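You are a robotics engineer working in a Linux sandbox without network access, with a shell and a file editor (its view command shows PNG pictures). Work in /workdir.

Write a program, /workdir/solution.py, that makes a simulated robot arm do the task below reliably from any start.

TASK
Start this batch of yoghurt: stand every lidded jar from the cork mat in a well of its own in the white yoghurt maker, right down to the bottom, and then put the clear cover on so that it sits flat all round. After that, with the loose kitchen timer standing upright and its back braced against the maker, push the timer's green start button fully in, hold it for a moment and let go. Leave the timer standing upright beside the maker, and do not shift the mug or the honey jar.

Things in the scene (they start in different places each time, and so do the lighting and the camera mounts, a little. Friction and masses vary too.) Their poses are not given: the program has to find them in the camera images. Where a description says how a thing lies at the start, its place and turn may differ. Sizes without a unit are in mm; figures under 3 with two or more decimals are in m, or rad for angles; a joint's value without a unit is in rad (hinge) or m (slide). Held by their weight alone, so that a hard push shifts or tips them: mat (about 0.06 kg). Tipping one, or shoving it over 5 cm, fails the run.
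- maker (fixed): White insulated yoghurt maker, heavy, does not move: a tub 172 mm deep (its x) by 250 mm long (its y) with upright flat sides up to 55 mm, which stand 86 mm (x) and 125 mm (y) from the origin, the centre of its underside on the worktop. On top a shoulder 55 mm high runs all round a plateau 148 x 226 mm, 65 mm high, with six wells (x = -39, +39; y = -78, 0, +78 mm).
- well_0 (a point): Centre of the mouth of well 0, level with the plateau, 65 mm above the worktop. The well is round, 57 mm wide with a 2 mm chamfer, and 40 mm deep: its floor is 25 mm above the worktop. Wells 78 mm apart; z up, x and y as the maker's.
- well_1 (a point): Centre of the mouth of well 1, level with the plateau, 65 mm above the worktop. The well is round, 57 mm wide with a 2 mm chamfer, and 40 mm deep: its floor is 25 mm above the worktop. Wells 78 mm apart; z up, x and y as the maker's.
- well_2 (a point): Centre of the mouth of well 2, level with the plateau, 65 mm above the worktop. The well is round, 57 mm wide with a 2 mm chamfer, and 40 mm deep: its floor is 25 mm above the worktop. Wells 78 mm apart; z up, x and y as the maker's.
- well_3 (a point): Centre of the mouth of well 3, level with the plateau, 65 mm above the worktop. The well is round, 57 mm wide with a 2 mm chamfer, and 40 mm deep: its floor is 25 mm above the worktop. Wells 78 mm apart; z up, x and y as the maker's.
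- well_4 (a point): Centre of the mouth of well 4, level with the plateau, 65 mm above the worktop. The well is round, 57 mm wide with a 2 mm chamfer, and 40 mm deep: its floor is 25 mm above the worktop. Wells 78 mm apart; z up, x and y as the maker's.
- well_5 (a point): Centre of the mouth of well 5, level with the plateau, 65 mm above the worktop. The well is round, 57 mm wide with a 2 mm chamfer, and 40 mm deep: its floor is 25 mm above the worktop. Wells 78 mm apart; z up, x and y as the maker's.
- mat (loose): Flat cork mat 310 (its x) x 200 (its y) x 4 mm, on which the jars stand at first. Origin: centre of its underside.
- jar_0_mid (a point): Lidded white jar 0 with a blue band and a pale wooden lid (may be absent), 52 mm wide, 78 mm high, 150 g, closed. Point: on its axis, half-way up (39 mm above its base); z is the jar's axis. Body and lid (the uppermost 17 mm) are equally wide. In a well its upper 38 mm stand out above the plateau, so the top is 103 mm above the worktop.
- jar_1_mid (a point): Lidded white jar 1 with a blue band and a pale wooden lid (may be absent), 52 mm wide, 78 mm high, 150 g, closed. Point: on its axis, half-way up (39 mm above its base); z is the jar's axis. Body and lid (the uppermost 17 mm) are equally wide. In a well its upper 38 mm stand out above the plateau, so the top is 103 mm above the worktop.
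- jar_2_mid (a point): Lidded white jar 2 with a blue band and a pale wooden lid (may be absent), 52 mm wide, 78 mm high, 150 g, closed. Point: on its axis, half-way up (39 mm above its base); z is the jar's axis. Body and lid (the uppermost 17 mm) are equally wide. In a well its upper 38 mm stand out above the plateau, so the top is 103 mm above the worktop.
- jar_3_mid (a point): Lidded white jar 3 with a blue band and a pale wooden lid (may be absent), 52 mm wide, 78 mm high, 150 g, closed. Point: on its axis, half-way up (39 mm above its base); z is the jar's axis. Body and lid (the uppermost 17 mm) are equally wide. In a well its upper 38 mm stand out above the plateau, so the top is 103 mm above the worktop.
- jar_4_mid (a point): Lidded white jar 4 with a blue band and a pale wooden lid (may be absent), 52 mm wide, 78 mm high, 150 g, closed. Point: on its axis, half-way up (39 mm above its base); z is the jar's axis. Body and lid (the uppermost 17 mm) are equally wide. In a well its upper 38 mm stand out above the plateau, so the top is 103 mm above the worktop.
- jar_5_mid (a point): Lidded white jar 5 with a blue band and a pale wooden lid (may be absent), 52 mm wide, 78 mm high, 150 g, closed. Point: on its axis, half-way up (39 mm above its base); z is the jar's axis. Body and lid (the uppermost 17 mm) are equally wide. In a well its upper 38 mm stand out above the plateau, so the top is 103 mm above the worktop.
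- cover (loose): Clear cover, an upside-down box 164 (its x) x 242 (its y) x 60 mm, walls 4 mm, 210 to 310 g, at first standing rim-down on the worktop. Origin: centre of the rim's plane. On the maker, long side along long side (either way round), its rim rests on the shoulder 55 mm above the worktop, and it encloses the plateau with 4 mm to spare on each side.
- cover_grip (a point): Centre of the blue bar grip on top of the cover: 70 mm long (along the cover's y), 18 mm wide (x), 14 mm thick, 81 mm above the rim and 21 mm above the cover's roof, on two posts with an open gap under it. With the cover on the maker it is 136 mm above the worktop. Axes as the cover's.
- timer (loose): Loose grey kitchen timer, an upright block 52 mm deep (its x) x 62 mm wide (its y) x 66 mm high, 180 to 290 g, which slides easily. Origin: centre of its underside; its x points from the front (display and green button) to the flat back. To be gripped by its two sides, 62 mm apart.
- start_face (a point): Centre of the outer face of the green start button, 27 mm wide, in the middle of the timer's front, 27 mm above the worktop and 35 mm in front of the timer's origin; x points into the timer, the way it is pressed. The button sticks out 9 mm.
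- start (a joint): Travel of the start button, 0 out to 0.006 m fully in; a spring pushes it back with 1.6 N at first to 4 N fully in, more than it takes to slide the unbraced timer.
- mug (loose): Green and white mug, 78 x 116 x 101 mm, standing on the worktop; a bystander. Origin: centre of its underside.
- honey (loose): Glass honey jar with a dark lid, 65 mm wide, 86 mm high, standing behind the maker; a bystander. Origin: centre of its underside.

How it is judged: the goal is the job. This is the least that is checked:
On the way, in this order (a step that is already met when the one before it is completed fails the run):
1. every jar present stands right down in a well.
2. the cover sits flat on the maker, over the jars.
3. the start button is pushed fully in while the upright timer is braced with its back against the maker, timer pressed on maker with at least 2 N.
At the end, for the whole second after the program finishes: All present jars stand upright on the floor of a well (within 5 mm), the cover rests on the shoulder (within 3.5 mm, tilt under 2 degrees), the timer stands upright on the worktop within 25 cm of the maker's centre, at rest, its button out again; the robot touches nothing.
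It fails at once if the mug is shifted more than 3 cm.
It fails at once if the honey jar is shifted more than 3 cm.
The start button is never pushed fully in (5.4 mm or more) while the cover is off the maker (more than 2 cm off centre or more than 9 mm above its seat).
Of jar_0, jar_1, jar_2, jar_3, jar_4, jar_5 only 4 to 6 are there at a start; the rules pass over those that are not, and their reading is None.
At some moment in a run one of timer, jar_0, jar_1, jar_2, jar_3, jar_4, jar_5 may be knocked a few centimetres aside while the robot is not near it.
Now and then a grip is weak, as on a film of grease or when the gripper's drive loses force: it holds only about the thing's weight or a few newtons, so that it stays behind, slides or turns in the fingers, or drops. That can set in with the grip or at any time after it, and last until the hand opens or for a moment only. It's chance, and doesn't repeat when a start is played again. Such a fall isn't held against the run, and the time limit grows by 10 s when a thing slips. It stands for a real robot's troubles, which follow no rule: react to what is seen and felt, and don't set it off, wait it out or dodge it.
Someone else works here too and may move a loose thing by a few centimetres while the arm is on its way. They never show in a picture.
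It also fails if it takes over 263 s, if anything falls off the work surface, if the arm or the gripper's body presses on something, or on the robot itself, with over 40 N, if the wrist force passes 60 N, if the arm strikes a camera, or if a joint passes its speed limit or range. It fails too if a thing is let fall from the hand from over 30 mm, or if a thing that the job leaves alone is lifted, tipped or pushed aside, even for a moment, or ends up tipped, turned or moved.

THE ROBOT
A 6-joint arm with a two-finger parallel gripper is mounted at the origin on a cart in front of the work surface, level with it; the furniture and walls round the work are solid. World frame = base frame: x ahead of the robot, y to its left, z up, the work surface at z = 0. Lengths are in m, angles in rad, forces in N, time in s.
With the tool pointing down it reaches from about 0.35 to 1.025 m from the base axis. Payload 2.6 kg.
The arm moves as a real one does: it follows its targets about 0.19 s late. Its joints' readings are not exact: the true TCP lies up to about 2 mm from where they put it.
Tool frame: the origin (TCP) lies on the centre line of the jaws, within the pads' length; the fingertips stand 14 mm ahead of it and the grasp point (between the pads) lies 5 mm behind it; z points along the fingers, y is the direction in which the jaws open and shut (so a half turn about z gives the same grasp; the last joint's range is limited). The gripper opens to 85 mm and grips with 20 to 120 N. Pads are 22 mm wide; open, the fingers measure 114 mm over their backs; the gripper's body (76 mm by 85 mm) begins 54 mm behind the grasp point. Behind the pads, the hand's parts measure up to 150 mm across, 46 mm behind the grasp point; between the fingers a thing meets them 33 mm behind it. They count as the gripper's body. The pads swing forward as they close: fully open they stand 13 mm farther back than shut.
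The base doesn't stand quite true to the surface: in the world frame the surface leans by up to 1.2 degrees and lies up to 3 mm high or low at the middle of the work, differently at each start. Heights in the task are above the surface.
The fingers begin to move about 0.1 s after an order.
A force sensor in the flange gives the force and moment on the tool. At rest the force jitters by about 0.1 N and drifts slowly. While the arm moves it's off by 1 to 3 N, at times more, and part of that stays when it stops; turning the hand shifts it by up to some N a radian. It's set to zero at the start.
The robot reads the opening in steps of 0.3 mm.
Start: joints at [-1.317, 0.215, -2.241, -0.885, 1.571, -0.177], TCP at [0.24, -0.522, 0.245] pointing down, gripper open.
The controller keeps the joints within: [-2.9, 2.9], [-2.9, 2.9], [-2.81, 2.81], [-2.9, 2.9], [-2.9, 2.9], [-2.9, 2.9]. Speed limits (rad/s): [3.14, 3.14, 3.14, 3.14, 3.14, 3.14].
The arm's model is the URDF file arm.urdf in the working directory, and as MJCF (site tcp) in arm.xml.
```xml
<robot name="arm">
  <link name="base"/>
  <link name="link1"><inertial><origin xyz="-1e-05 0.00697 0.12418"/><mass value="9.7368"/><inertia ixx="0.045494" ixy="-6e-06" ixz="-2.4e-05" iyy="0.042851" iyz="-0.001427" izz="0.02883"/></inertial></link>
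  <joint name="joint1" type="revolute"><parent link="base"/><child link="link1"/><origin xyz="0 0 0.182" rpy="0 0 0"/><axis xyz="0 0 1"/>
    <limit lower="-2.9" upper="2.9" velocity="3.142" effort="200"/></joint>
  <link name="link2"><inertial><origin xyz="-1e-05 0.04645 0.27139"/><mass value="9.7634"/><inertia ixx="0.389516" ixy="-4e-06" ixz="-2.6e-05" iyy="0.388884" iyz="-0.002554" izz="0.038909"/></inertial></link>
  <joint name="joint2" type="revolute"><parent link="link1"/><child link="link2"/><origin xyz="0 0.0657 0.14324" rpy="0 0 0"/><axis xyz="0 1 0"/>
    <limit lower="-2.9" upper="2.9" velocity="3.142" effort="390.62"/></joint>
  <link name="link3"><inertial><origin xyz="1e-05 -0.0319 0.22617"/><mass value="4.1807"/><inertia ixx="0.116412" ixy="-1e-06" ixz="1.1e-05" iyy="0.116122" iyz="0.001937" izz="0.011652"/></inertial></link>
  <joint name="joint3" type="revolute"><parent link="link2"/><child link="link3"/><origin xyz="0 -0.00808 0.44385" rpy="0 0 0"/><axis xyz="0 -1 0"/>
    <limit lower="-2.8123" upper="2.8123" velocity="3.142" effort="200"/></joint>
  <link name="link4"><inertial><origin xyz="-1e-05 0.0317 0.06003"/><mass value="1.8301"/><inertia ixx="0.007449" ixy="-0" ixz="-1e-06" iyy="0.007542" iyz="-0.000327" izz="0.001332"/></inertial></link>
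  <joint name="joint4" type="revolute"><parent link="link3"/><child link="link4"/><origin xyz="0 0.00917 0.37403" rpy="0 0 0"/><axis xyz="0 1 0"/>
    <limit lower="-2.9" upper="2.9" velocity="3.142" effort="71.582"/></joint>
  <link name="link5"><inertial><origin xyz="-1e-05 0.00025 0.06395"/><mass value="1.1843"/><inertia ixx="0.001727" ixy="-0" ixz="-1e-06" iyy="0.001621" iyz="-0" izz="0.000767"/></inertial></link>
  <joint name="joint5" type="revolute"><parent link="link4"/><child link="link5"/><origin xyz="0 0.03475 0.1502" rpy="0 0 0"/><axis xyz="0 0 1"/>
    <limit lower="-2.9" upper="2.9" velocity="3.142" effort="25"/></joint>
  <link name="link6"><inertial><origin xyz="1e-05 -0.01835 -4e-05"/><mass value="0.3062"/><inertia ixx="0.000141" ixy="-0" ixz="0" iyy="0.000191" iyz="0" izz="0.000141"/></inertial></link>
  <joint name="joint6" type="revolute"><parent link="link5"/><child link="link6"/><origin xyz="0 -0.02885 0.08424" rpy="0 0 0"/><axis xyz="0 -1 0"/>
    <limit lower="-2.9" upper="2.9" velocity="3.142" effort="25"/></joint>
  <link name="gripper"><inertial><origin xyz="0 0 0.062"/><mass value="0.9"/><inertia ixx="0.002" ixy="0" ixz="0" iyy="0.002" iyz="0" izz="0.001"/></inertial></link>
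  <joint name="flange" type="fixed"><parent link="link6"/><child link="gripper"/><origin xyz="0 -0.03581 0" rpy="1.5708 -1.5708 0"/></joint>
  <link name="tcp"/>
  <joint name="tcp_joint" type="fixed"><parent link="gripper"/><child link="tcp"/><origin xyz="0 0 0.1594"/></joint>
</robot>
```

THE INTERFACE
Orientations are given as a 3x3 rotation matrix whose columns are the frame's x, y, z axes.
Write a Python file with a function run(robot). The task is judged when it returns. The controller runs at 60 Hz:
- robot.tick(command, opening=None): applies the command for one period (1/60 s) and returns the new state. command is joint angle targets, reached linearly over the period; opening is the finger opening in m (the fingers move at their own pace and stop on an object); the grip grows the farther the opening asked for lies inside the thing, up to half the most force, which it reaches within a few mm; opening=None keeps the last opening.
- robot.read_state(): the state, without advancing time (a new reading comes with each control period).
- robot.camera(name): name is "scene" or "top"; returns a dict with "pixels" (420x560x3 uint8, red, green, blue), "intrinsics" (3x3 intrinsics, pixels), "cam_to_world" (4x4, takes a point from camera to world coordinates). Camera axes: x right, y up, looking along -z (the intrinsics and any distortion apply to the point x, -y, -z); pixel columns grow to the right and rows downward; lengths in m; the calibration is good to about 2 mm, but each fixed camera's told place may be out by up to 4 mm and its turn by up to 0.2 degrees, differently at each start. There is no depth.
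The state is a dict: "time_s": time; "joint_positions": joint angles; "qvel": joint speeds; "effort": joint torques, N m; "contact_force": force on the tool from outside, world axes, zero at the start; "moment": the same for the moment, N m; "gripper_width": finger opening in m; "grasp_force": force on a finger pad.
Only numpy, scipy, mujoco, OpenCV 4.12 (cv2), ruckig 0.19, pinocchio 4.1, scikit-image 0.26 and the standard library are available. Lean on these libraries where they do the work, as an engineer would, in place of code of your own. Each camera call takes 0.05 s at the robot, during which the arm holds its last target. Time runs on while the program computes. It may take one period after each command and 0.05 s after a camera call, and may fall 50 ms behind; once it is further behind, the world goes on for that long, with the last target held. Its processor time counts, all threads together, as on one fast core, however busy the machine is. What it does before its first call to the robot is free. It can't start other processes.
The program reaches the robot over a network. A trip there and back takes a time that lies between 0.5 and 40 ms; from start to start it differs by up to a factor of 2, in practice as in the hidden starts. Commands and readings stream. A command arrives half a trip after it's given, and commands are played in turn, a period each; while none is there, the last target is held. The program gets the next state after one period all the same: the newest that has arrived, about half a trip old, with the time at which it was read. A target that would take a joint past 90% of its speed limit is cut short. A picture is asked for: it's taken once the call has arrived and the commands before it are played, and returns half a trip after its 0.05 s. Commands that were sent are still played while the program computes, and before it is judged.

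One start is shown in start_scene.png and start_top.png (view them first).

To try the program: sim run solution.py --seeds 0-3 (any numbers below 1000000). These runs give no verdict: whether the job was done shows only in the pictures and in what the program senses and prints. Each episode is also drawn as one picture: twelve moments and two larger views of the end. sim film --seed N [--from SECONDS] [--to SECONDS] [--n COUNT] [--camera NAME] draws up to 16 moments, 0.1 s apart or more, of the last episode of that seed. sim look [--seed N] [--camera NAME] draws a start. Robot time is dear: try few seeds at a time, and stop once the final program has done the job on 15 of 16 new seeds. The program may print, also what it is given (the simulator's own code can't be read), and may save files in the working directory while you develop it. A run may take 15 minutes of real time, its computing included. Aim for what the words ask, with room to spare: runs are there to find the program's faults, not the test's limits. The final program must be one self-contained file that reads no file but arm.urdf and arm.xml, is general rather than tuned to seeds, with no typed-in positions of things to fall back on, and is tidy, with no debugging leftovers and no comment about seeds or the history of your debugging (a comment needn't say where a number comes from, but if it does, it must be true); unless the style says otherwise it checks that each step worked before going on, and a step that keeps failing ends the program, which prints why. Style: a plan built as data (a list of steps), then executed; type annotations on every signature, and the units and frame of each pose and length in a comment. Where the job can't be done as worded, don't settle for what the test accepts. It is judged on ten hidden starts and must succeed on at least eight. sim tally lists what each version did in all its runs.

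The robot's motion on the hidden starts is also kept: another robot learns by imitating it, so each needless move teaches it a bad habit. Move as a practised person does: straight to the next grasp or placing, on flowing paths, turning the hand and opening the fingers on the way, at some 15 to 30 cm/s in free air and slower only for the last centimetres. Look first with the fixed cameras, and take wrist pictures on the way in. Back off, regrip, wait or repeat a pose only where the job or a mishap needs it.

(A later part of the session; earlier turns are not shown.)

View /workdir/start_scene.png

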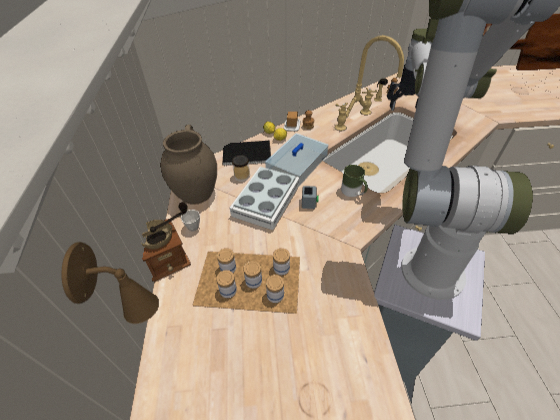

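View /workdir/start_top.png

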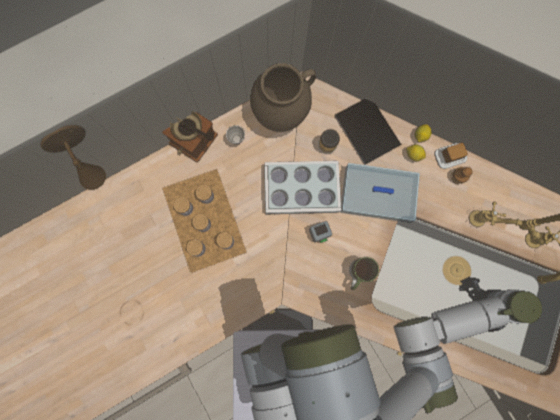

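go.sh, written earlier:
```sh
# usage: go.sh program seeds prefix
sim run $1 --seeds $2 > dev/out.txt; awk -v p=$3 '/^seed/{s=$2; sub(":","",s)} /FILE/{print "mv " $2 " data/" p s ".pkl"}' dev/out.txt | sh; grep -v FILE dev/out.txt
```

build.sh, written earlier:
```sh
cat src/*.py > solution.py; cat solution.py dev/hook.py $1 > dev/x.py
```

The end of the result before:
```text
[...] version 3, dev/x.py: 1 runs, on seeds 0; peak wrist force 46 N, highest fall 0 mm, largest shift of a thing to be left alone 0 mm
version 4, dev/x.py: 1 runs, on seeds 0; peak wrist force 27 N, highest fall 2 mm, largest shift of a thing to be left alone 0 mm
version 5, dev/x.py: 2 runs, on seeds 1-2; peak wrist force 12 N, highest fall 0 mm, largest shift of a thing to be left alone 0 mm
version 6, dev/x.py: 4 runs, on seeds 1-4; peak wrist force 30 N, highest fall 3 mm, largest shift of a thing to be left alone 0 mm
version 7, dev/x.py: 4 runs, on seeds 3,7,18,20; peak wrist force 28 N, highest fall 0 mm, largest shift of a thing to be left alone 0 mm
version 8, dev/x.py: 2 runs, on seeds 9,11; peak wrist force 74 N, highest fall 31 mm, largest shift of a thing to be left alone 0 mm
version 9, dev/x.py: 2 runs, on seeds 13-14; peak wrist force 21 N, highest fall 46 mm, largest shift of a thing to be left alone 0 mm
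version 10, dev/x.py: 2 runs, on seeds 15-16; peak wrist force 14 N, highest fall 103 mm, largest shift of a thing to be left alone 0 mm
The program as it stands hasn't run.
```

```bash
cd /workdir && cat > dev/e9.py <<'EOF'
import sys; sys.path.insert(0,'dev')
from sub import sub
V,A,J='src/2_vision.py','src/3_arm.py','src/4_job.py'
sub(V,'''        best = max(best, fit(views, level, fallen_jar_model, range(5)), key=lambda match: match[1])
''','''        jar, support = fit(views, level, fallen_jar_model, range(5))
        if support > best[1] and outer(jar, JAR_HEIGHT / 2 * UP)[2] > JAR_RADIUS - 0.006:
            best = jar, support
''')
sub(V,'''    bands = bands[changed & (cv2.blur(warmth(colours), (5, 5)) - warmth(colours) > 0.03)]
''','''    bluish = cv2.blur(warmth(colours), (5, 5)) - warmth(colours) > 0.03
    bands = bands[changed & bluish & (np.hypot(bands[..., 0], bands[..., 1]) > NEAREST_REACH)]
''')
sub('src/1_head.py','''(0.42, 0.7)
''','''(0.42, 0.7)
NEAREST_REACH = 0.35  # m from the robot's base axis
''')
sub(J,'jars += [jar] * (support > 0.45)','jars += [jar] * (support > 0.5)')
sub(J,('    def stand_up(self, jar','        back = moved(take, 0.08 * rotation(take)[:, 2])\n'),'''    def slanted_move(self, jar: Array) -> tuple[Array, Array, Array]:
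        """Hand poses for taking a lying jar at a slant and for standing it on a free place of the
        mat, and that place (m). The wrist is kept in near the maker, where there is room for it."""
        arm, kitchen = self.arm, self.kitchen
        solids, outline = kitchen.solids(jar), hand_outline(JAR_OPENING)
        spots = sorted(kitchen.mat_places, key=lambda spot: -clearance(spot[:3] + 0.03 * UP, solids))[:2]
        options = []
        for slant, flip in product((0.8, 0.6, 1.0, 1.2), (0.0, np.pi)):
            grip = compose(pose_at(JAR_GRIP * UP, 0.0, -slant), pose_at((0, 0, 0), flip))
            take = self.facing(compose(jar, grip), 0.0)
            if not (arm.reaches(take, solids) and arm.reaches(at_height(drawn_back(take, 0.08), 0.17))):
                continue
            for spot, side in product(spots, (-1, 1)):
                upright = pose_at(spot[:3], np.arctan2(spot[1], spot[0]) + side * np.pi / 2)
                put = self.facing(compose(upright, grip), 0.0)
                tight = max(0.0, 0.01 - min(clearance(outer(hand, outline), solids) for hand in (take, put)))
                astray = sum(max(0.0, apart(drawn_back(hand, 0.25), kitchen.maker) - 0.35) for hand in (take, put))
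                turning = abs(put[3] - take[3]) + abs(take[3] - arm.goal[3])
                options.append((500 * tight + 30 * astray + 2 * abs(slant - 0.8) + 0.3 * turning, take, put, spot))
        for _, take, put, spot in sorted(options, key=lambda option: option[0]):
            if arm.reaches(put, solids) and arm.reaches(at_height(put, 0.17)):
                return take, put, spot[:3]
        raise Mishap("the fallen jar lies out of reach")

    def stand_up(self, jar: Array) -> None:
        """Stand a lying jar on the mat, once it has stopped rolling."""
        arm, kitchen = self.arm, self.kitchen
        for _ in range(12):
            arm.wait(0.4)
            if kitchen.lies_still(jar):
                break
        else:
            raise Mishap("the fallen jar is not seen to come to rest")
        take, put, spot = self.slanted_move(jar)
        back = drawn_back(take, 0.08)
''')
sub(J,'''        jar[:] = pose_at(upright[:3])
        arm.go(moved(arm.goal, 0.05 * rotation(arm.goal)[:, 2]), 0.02)''','''        jar[:] = pose_at(spot)
        arm.go(drawn_back(arm.goal, 0.05), 0.02)''')
sub(J,'''    def survey_cover(self)''','''    def lies_still(self, jar: Array) -> bool:
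        """Update the pose of a fallen jar; returns whether it is seen where it was before."""
        found, support = find_fallen_jar([self.look("top"), self.look("scene")], self.first_view, self.maker)
        still = apart(found, jar) < 0.002
        if support > 0.5:
            jar[:] = found
        return support > 0.5 and still

    def survey_cover(self)''')
sub('src/1_head.py','''def wrap(''','''def drawn_back(hand: Array, distance: float) -> Array:
    """A hand pose moved a distance (m) along its own z, towards the wrist."""
    return moved(hand, distance * rotation(hand)[:, 2])


def wrap(''')
EOF
cat dev/sub.py; python dev/e9.py; sh dev/build.sh; grep -n "back = " -A3 src/4_job.py | head -30; awk 'length>120{print FILENAME": "FNR": "length}' src/*.py; python -m pyflakes solution.py
```

```text
def sub(f,*pairs):
    s=open(f).read()
    for a,b in zip(pairs[::2],pairs[1::2]):
        if isinstance(a,tuple):
            i=s.index(a[0]); j=s.index(a[1],i); s=s[:i]+b+s[j:]
        else:
            assert a in s,a
            s=s.replace(a,b)
    open(f,'w').write(s)
197:        back = outer(self.timer, [(TIMER_HALF[0], side * 0.02, 0.02) for side in (-1, 1)])
198-        return bool((np.abs(Solid(self.maker, MAKER_HALF, SHOULDER).distance(back)) < 0.004).all())
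199-
200-
--
339:        back = drawn_back(take, 0.08)
340:        back = moved(take, 0.08 * rotation(take)[:, 2])
341-        arm.opening = JAR_OPENING
342-        self.cross_to(at_height(back, 0.17), 0.01)
343-        self.come_down(back)
src/2_vision.py: 270: 124
src/2_vision.py: 284: 121
src/2_vision.py: 311: 127
src/2_vision.py: 312: 121
src/2_vision.py: 338: 121
src/2_vision.py: 363: 122
src/4_job.py: 31: 121
src/4_job.py: 33: 123
src/4_job.py: 58: 121
src/4_job.py: 193: 124
src/4_job.py: 395: 121
src/4_job.py: 437: 126
src/4_job.py: 471: 121
src/4_job.py: 539: 129
```

```bash
cd /workdir && cat > dev/e10.py <<'EOF'
import sys; sys.path.insert(0,'dev')
from sub import sub
H,V,A,J='src/1_head.py','src/2_vision.py','src/3_arm.py','src/4_job.py'
sub(J,"        back = moved(take, 0.08 * rotation(take)[:, 2])\n","")
sub(V,'''    body, band, foot = (warmth(view.colour(bases[:, None] + front + up * UP)) for up in (0.045, JAR_BAND, JAR_FOOT + 0.002))
''','''    body, band, foot = (warmth(view.colour(bases[:, None] + front + up * UP))
                        for up in (0.045, JAR_BAND, JAR_FOOT + 0.002))
''',
'''        return np.clip((inside - np.percentile(outside, 40, axis=1, keepdims=True)) / 0.25, 0, 1).mean(1) - inside.std(1)
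''','''        warmer = inside - np.percentile(outside, 40, axis=1, keepdims=True)
        return np.clip(warmer / 0.25, 0, 1).mean(1) - inside.std(1)
''',
('''    yaws, scores = np.radians(np.arange(0, 360, 10)), []''','''        scores.append(np.clip((lid - np.max'''),
'''    yaws, scores, rolls = np.radians(np.arange(0, 360, 10)), [], np.array([-0.7, 0.0, 0.7])
    for yaw in yaws:
        rings = bands[:, None] + JAR_RADIUS * (np.outer(np.sin(rolls), heading(yaw + np.pi / 2))
                                               + np.outer(np.cos(rolls), UP))
        foot, band, body, neck, lid = (warmth(views[0].colour(rings + (along - JAR_BAND) * heading(yaw)))
                                       for along in (0.012, JAR_BAND, 0.038, 0.055, 0.073))
''',
'''    middle = view.camera.ray_to_height(view.camera.project(np.r_[spots.mean(0), z + BAR_MIDDLE]), z + BAR_MIDDLE - 0.002)
''','''    pixel = view.camera.project(np.r_[spots.mean(0), z + BAR_MIDDLE])
    middle = view.camera.ray_to_height(pixel, z + BAR_MIDDLE - 0.002)
''',
'''    inside, around = (view.colour(centres[:, None] + outer(pose_at((0, 0, 0), yaw), points)) for points in (panel, frame))
''','''    inside, around = (view.colour(centres[:, None] + outer(pose_at((0, 0, 0), yaw), points))
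                      for points in (panel, frame))
''',
'''def grey(rgb: Array) -> Array:
''','''def grey(rgb: Array) -> Array:
    """Mean of the three channels."""
''','''"""Its steps are the same in sun and shadow."""''','''"""Brightness on a log scale, so that an edge is as strong in shadow as in the light."""''',
'''def coolness(rgb: Array) -> Array:
''','''def coolness(rgb: Array) -> Array:
    """High on white and blue."""
''','''def red(rgb: Array) -> Array:
''','''def red(rgb: Array) -> Array:
    """Low on the blue grip, high on what lies behind it."""
''','''def greenness(rgb: Array) -> Array:
''','''def greenness(rgb: Array) -> Array:
    """High on the start button."""
''',
'''    def lid_like(view: View, centres: Array) -> Array:
''','''    def lid_like(view: View, centres: Array) -> Array:
        """How much the picture shows an even wooden disc round each point (m, worktop frame)."""
''',
'''    def corrected(errors: Array) -> tuple[Array, list[Camera]]:
''','''    def corrected(errors: Array) -> tuple[Array, list[Camera]]:
        """The worktop's pose and the cameras, for errors (m and rad) ordered as in expected."""
''','''    def misfit(scaled: Array) -> Array:
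''','''    def misfit(scaled: Array) -> Array:
        """The cameras' disagreement, with outliers played down, and the size of the errors assumed."""
''','"""Pose of the empty maker, from','"""Pose (worktop frame) of the empty maker, from')
sub(A,'''    def wrench(self) -> Array:
''','''    def wrench(self) -> Array:
        """The force sensor's reading: force (N) and moment (N m), base axes."""
''','''    def wait(self, seconds: float) -> None:
''','''    def wait(self, seconds: float) -> None:
        """Let a time pass while any strokes go on."""
''','''        def ramped(t: float) -> float:
''','''        def ramped(t: float) -> float:
            """Way made, in s of full speed, a time (s) after starting to speed up."""
''')
sub(J,'''        in_top = [self.maker, self.cover, self.timer, *(fit([top], jar, jar_model, SLIDE, wide)[0] for jar in self.jars)]
''','''        in_top = [self.maker, self.cover, self.timer,
                  *(fit([top], jar, jar_model, SLIDE, wide)[0] for jar in self.jars)]
''','''find_bar(scene, self.cover, (0.08, 0.08), 0.0)[0], find_timer(scene, self.timer, 0.025)[0], *self.jars]''',
'''find_bar(scene, self.cover, (0.08, 0.08), 0.0)[0],
                    find_timer(scene, self.timer, 0.025)[0], *self.jars]''',
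'''        for place in [self.maker, self.cover, self.timer, *self.jars, *(camera.eye for camera in self.cameras.values())]:
''','''        eyes = [camera.eye for camera in self.cameras.values()]
        for place in [self.maker, self.cover, self.timer, *self.jars, *eyes]:
''',
'''        return bool((np.abs(bar) < (0.006, 0.006, 0.0025)).all() and abs(wrap(self.cover[3] - self.maker[3], np.pi)) < 0.07)
''','''        skew = wrap(self.cover[3] - self.maker[3], np.pi)
        return bool((np.abs(bar) < (0.006, 0.006, 0.0025)).all() and abs(skew) < 0.07)
''',
'''        jar = min(kitchen.jars, key=lambda jar: self.jar_grasp(jar)[0] + 10 * apart(jar, kitchen.maker) - 10 * tilt(jar))
''','''        jar = min(kitchen.jars, key=lambda jar: self.jar_grasp(jar)[0] + 10 * (apart(jar, kitchen.maker) - tilt(jar)))
''',
'''        turn = wrap(maker[3] - cover[3], np.pi)
        return min(hands, key=lambda hand: abs(hand[3] - self.arm.goal[3]) + abs(hand[3] + turn - wrap(self.kitchen.timer[3]))
''','''        turn, next_yaw = wrap(maker[3] - cover[3], np.pi), wrap(self.kitchen.timer[3])
        return min(hands, key=lambda hand: abs(hand[3] - self.arm.goal[3]) + abs(hand[3] + turn - next_yaw)
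''',
'''        seat = compose(pose_at(maker[:3] + SHOULDER * UP, arm.pose[3] + wrap(maker[3] + np.pi / 2 - arm.pose[3], np.pi)),
                       pose_at((-along, 0.0, -up)))
        seat = self.facing(seat)
''','''        yaw = arm.pose[3] + wrap(maker[3] + np.pi / 2 - arm.pose[3], np.pi)
        seat = self.facing(compose(pose_at(maker[:3] + SHOULDER * UP, yaw), pose_at((-along, 0.0, -up))))
''',
'''                yaw = wrap(route[0][3]) + flip
                options.append((cost + 0.3 * abs(yaw - arm.goal[3]), route, poses, compose(grip, pose_at((0, 0, 0), flip)), yaw))
''','''                yaw, flipped = wrap(route[0][3]) + flip, compose(grip, pose_at((0, 0, 0), flip))
                options.append((cost + 0.3 * abs(yaw - arm.goal[3]), route, poses, flipped, yaw))
''',
'''            def hand_for(timer: Array, hand: Array) -> Array:
''','''            def hand_for(timer: Array, hand: Array) -> Array:
                """A hand pose, its yaw counted on from the grasp as far as the timer has turned."""
''',
'''        self.come_down(hands[0], seen)
''','''        room = clearance(outer(hands[0], hand_outline(TIMER_OPENING)), kitchen.solids(kitchen.timer))
        self.come_down(hands[0], seen and room > 0.003)
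''',
'''    def look(self, name: str) -> View:
''','''    def look(self, name: str) -> View:
        """Take a picture with the named camera."""
''','''    def nearest_well(self, point: Array) -> int:
''','''    def nearest_well(self, point: Array) -> int:
        """Index of the well nearest to a point (m, worktop frame)."""
''','''        def warmth_round(place: Array) -> Array:
''','''        def warmth_round(place: Array) -> Array:
            """Warmth of the surface in a square round a pose."""
''','''def make_plan(cook: Cook) -> list[Step]:
''','''def make_plan(cook: Cook) -> list[Step]:
    """The steps of the job, in order."""
''','''    def loaded(count: int) -> bool:
''','''    def loaded(count: int) -> bool:
        """Whether so many jars are right down in wells."""
''','''def run(robot: Any) -> None:
''','''def run(robot: Any) -> None:
    """Do the job, or print why it could not be done."""
''',
'''        self.maker = find_maker(top)
''','''        # The poses of the things are in the worktop frame, once the cameras are aligned below.
        self.maker = find_maker(top)
''')
EOF
python dev/e10.py; sh dev/build.sh; awk 'length>120{print FILENAME": "FNR": "length}' src/*.py; python -m pyflakes solution.py; sh dev/go.sh dev/x.py 100-103 v
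```

```text
seed 100: ran (62.72 s, 0.33 s of it while the program computed)
  peaks (forces smoothed over 0.04 s; joint_speed as a share of its limit): {'wrist_N': 20.98, 'joint_speed': 0.59}; upsets: ['jar_5 knocked at 7.6 s']
  printed:
    0.0 jars 5 tilt [ 0.4 -0.3] maker [632.3 -43.2]
    9.3 e3.6@-55 seat True [ 0.4 -0.3 -1.5] 
    9.5   moved track_jars [410.1 201.7] [35.  12.3] 0 deg hand dist 358
    17.3 e2.9@-10 seat True [ 0.2 -0.  -1.3] 
    24.9 e1.1@-10 seat True [ 0.2 -0.1 -1. ] 
    32.9 e-0.6@-10 seat True [ 0.1 -0.1 -1.9] 
    40.9 e-0.0@-10 seat True [ 0.2  0.  -1.5] 
    49.1 seat True [ 0.8 -0.1  1.2] 
    49.3   timer (-187 30 0|3 -0 0) grip (-8 -0 50|0 -11 0) 3 (-112 30 0|-0 -0 0)
    60.0 press: peak 17 N, 1.55 s over 7 N, button felt at 6.4
    61.3 The yoghurt maker is loaded, covered and started.
seed 101: ran (69.25 s, 0.33 s of it while the program computed)
  peaks (forces smoothed over 0.04 s; joint_speed as a share of its limit): {'wrist_N': 21.08, 'joint_speed': 0.56}; upsets: ['jar_0 knocked at 28.5 s']
  printed:
    0.0 jars 6 tilt [-0.9 -0.6] maker [643.3 -41.8]
    9.1 e-1.3@-28 seat True [ 0.2 -0.1  0.2] 
    17.0 e-0.2@-28 seat True [-0.6  0.2 -0.9] 
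    24.6 e0.1@-43 seat True [-0.  -0.   1.2] 
    32.5 e0.7@-28 seat True [-0.3  0.1 -0.2] 
    40.1 e0.2@-28 seat True [ 0.1 -0.   1. ] 
    47.6 e-0.8@-13 seat True [-0.7  0.1 -1. ] 
    55.7 seat True [ 1.  -0.2  0.8] 
    55.9   timer (-194 -70 0|50 -0 0) grip (-8 -0 50|0 -11 0) 3 (-112 -70 0|-0 -0 0)
    66.5 press: peak 16 N, 1.52 s over 7 N, button felt at 6.4
    67.8 The yoghurt maker is loaded, covered and started.
seed 102: ran (54.84 s, 0.28 s of it while the program computed)
  peaks (forces smoothed over 0.04 s; joint_speed as a share of its limit): {'wrist_N': 19.61, 'joint_speed': 0.6}; upsets: ['jar_1 knocked at 10.1 s', 'cover was moved 26 mm at 34.8 s']
  printed:
    0.0 jars 4 tilt [0.2 0.8] maker [617.2 -37.6]
    8.8 e-0.2@-64 seat True [ 0.5 -0.8  0.8] FALTERED
    10.9   moved track_jars [587.3 324.7] [33.5 31.1] 0 deg hand dist 212
    16.4 e0.2@-49 seat True [ 0.5 -0.5  2.4] 
    22.9   contact [ 9.5 12.6] [-2.1 -0.6  7.8] z 122.2
    25.3 e0.1@-34 seat True [ 0.8 -3.9 -1.3] 
    33.0 e0.4@-34 seat True [ 0.1 -0.4  0.6] 
    35.3   moved track_cover [ 598.5 -344.2] [-24.2   8.3] 1 deg hand dist 57
    41.4 seat True [ 1.  -0.2 -0.8] 
    41.6   timer (-163 -83 0|8 -0 0) grip (-8 -0 50|-180 11 0) 3 (-112 -70 0|0 -0 0)
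    52.1 press: peak 16 N, 1.53 s over 7 N, button felt at 6.5
    53.5 The yoghurt maker is loaded, covered and started.
seed 103: ran (52.9 s, 0.26 s of it while the program computed)
  peaks (forces smoothed over 0.04 s; joint_speed as a share of its limit): {'wrist_N': 18.73, 'joint_speed': 0.57}; upsets: ['jar_2 knocked at 25.3 s', 'cover was moved 18 mm at 33.4 s']
  printed:
    0.0 jars 4 tilt [-0.3  0.2] maker [616.7 -57.8]
    9.2 e0.2@-23 seat True [ 0.2 -0.2  0.4] 
    16.4 e-1.2@-8 seat True [ 0.4 -0.3  1.7] 
    23.9 e-0.5@7 seat True [ 0.5 -0.2  2.3] 
    31.8 e-0.0@7 seat True [ 0.1 -0.2  1.7] 
    34.0   moved track_cover [ 582.7 -337.6] [ -0.4 -17.2] -0 deg hand dist 57
    39.8 seat True [ 0.7 -0.2 -0.4] 
    40.0   timer (-179 -48 0|21 -0 0) grip (-8 -0 50|-0 -11 0) 3 (-112 -48 0|-0 -0 0)
    50.2 press: peak 16 N, 1.53 s over 7 N, button felt at 6.9
    51.5 The yoghurt maker is loaded, covered and started.
seed 100 drawn, picture: /workdir/pics/film_64_100.png
seed 101 drawn, picture: /workdir/pics/film_64_101.png
seed 102 drawn, picture: /workdir/pics/film_64_102.png
seed 103 drawn, picture: /workdir/pics/film_64_103.png
4 run
```

View /workdir/pics/film_64_100.png

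View /workdir/pics/film_64_102.png

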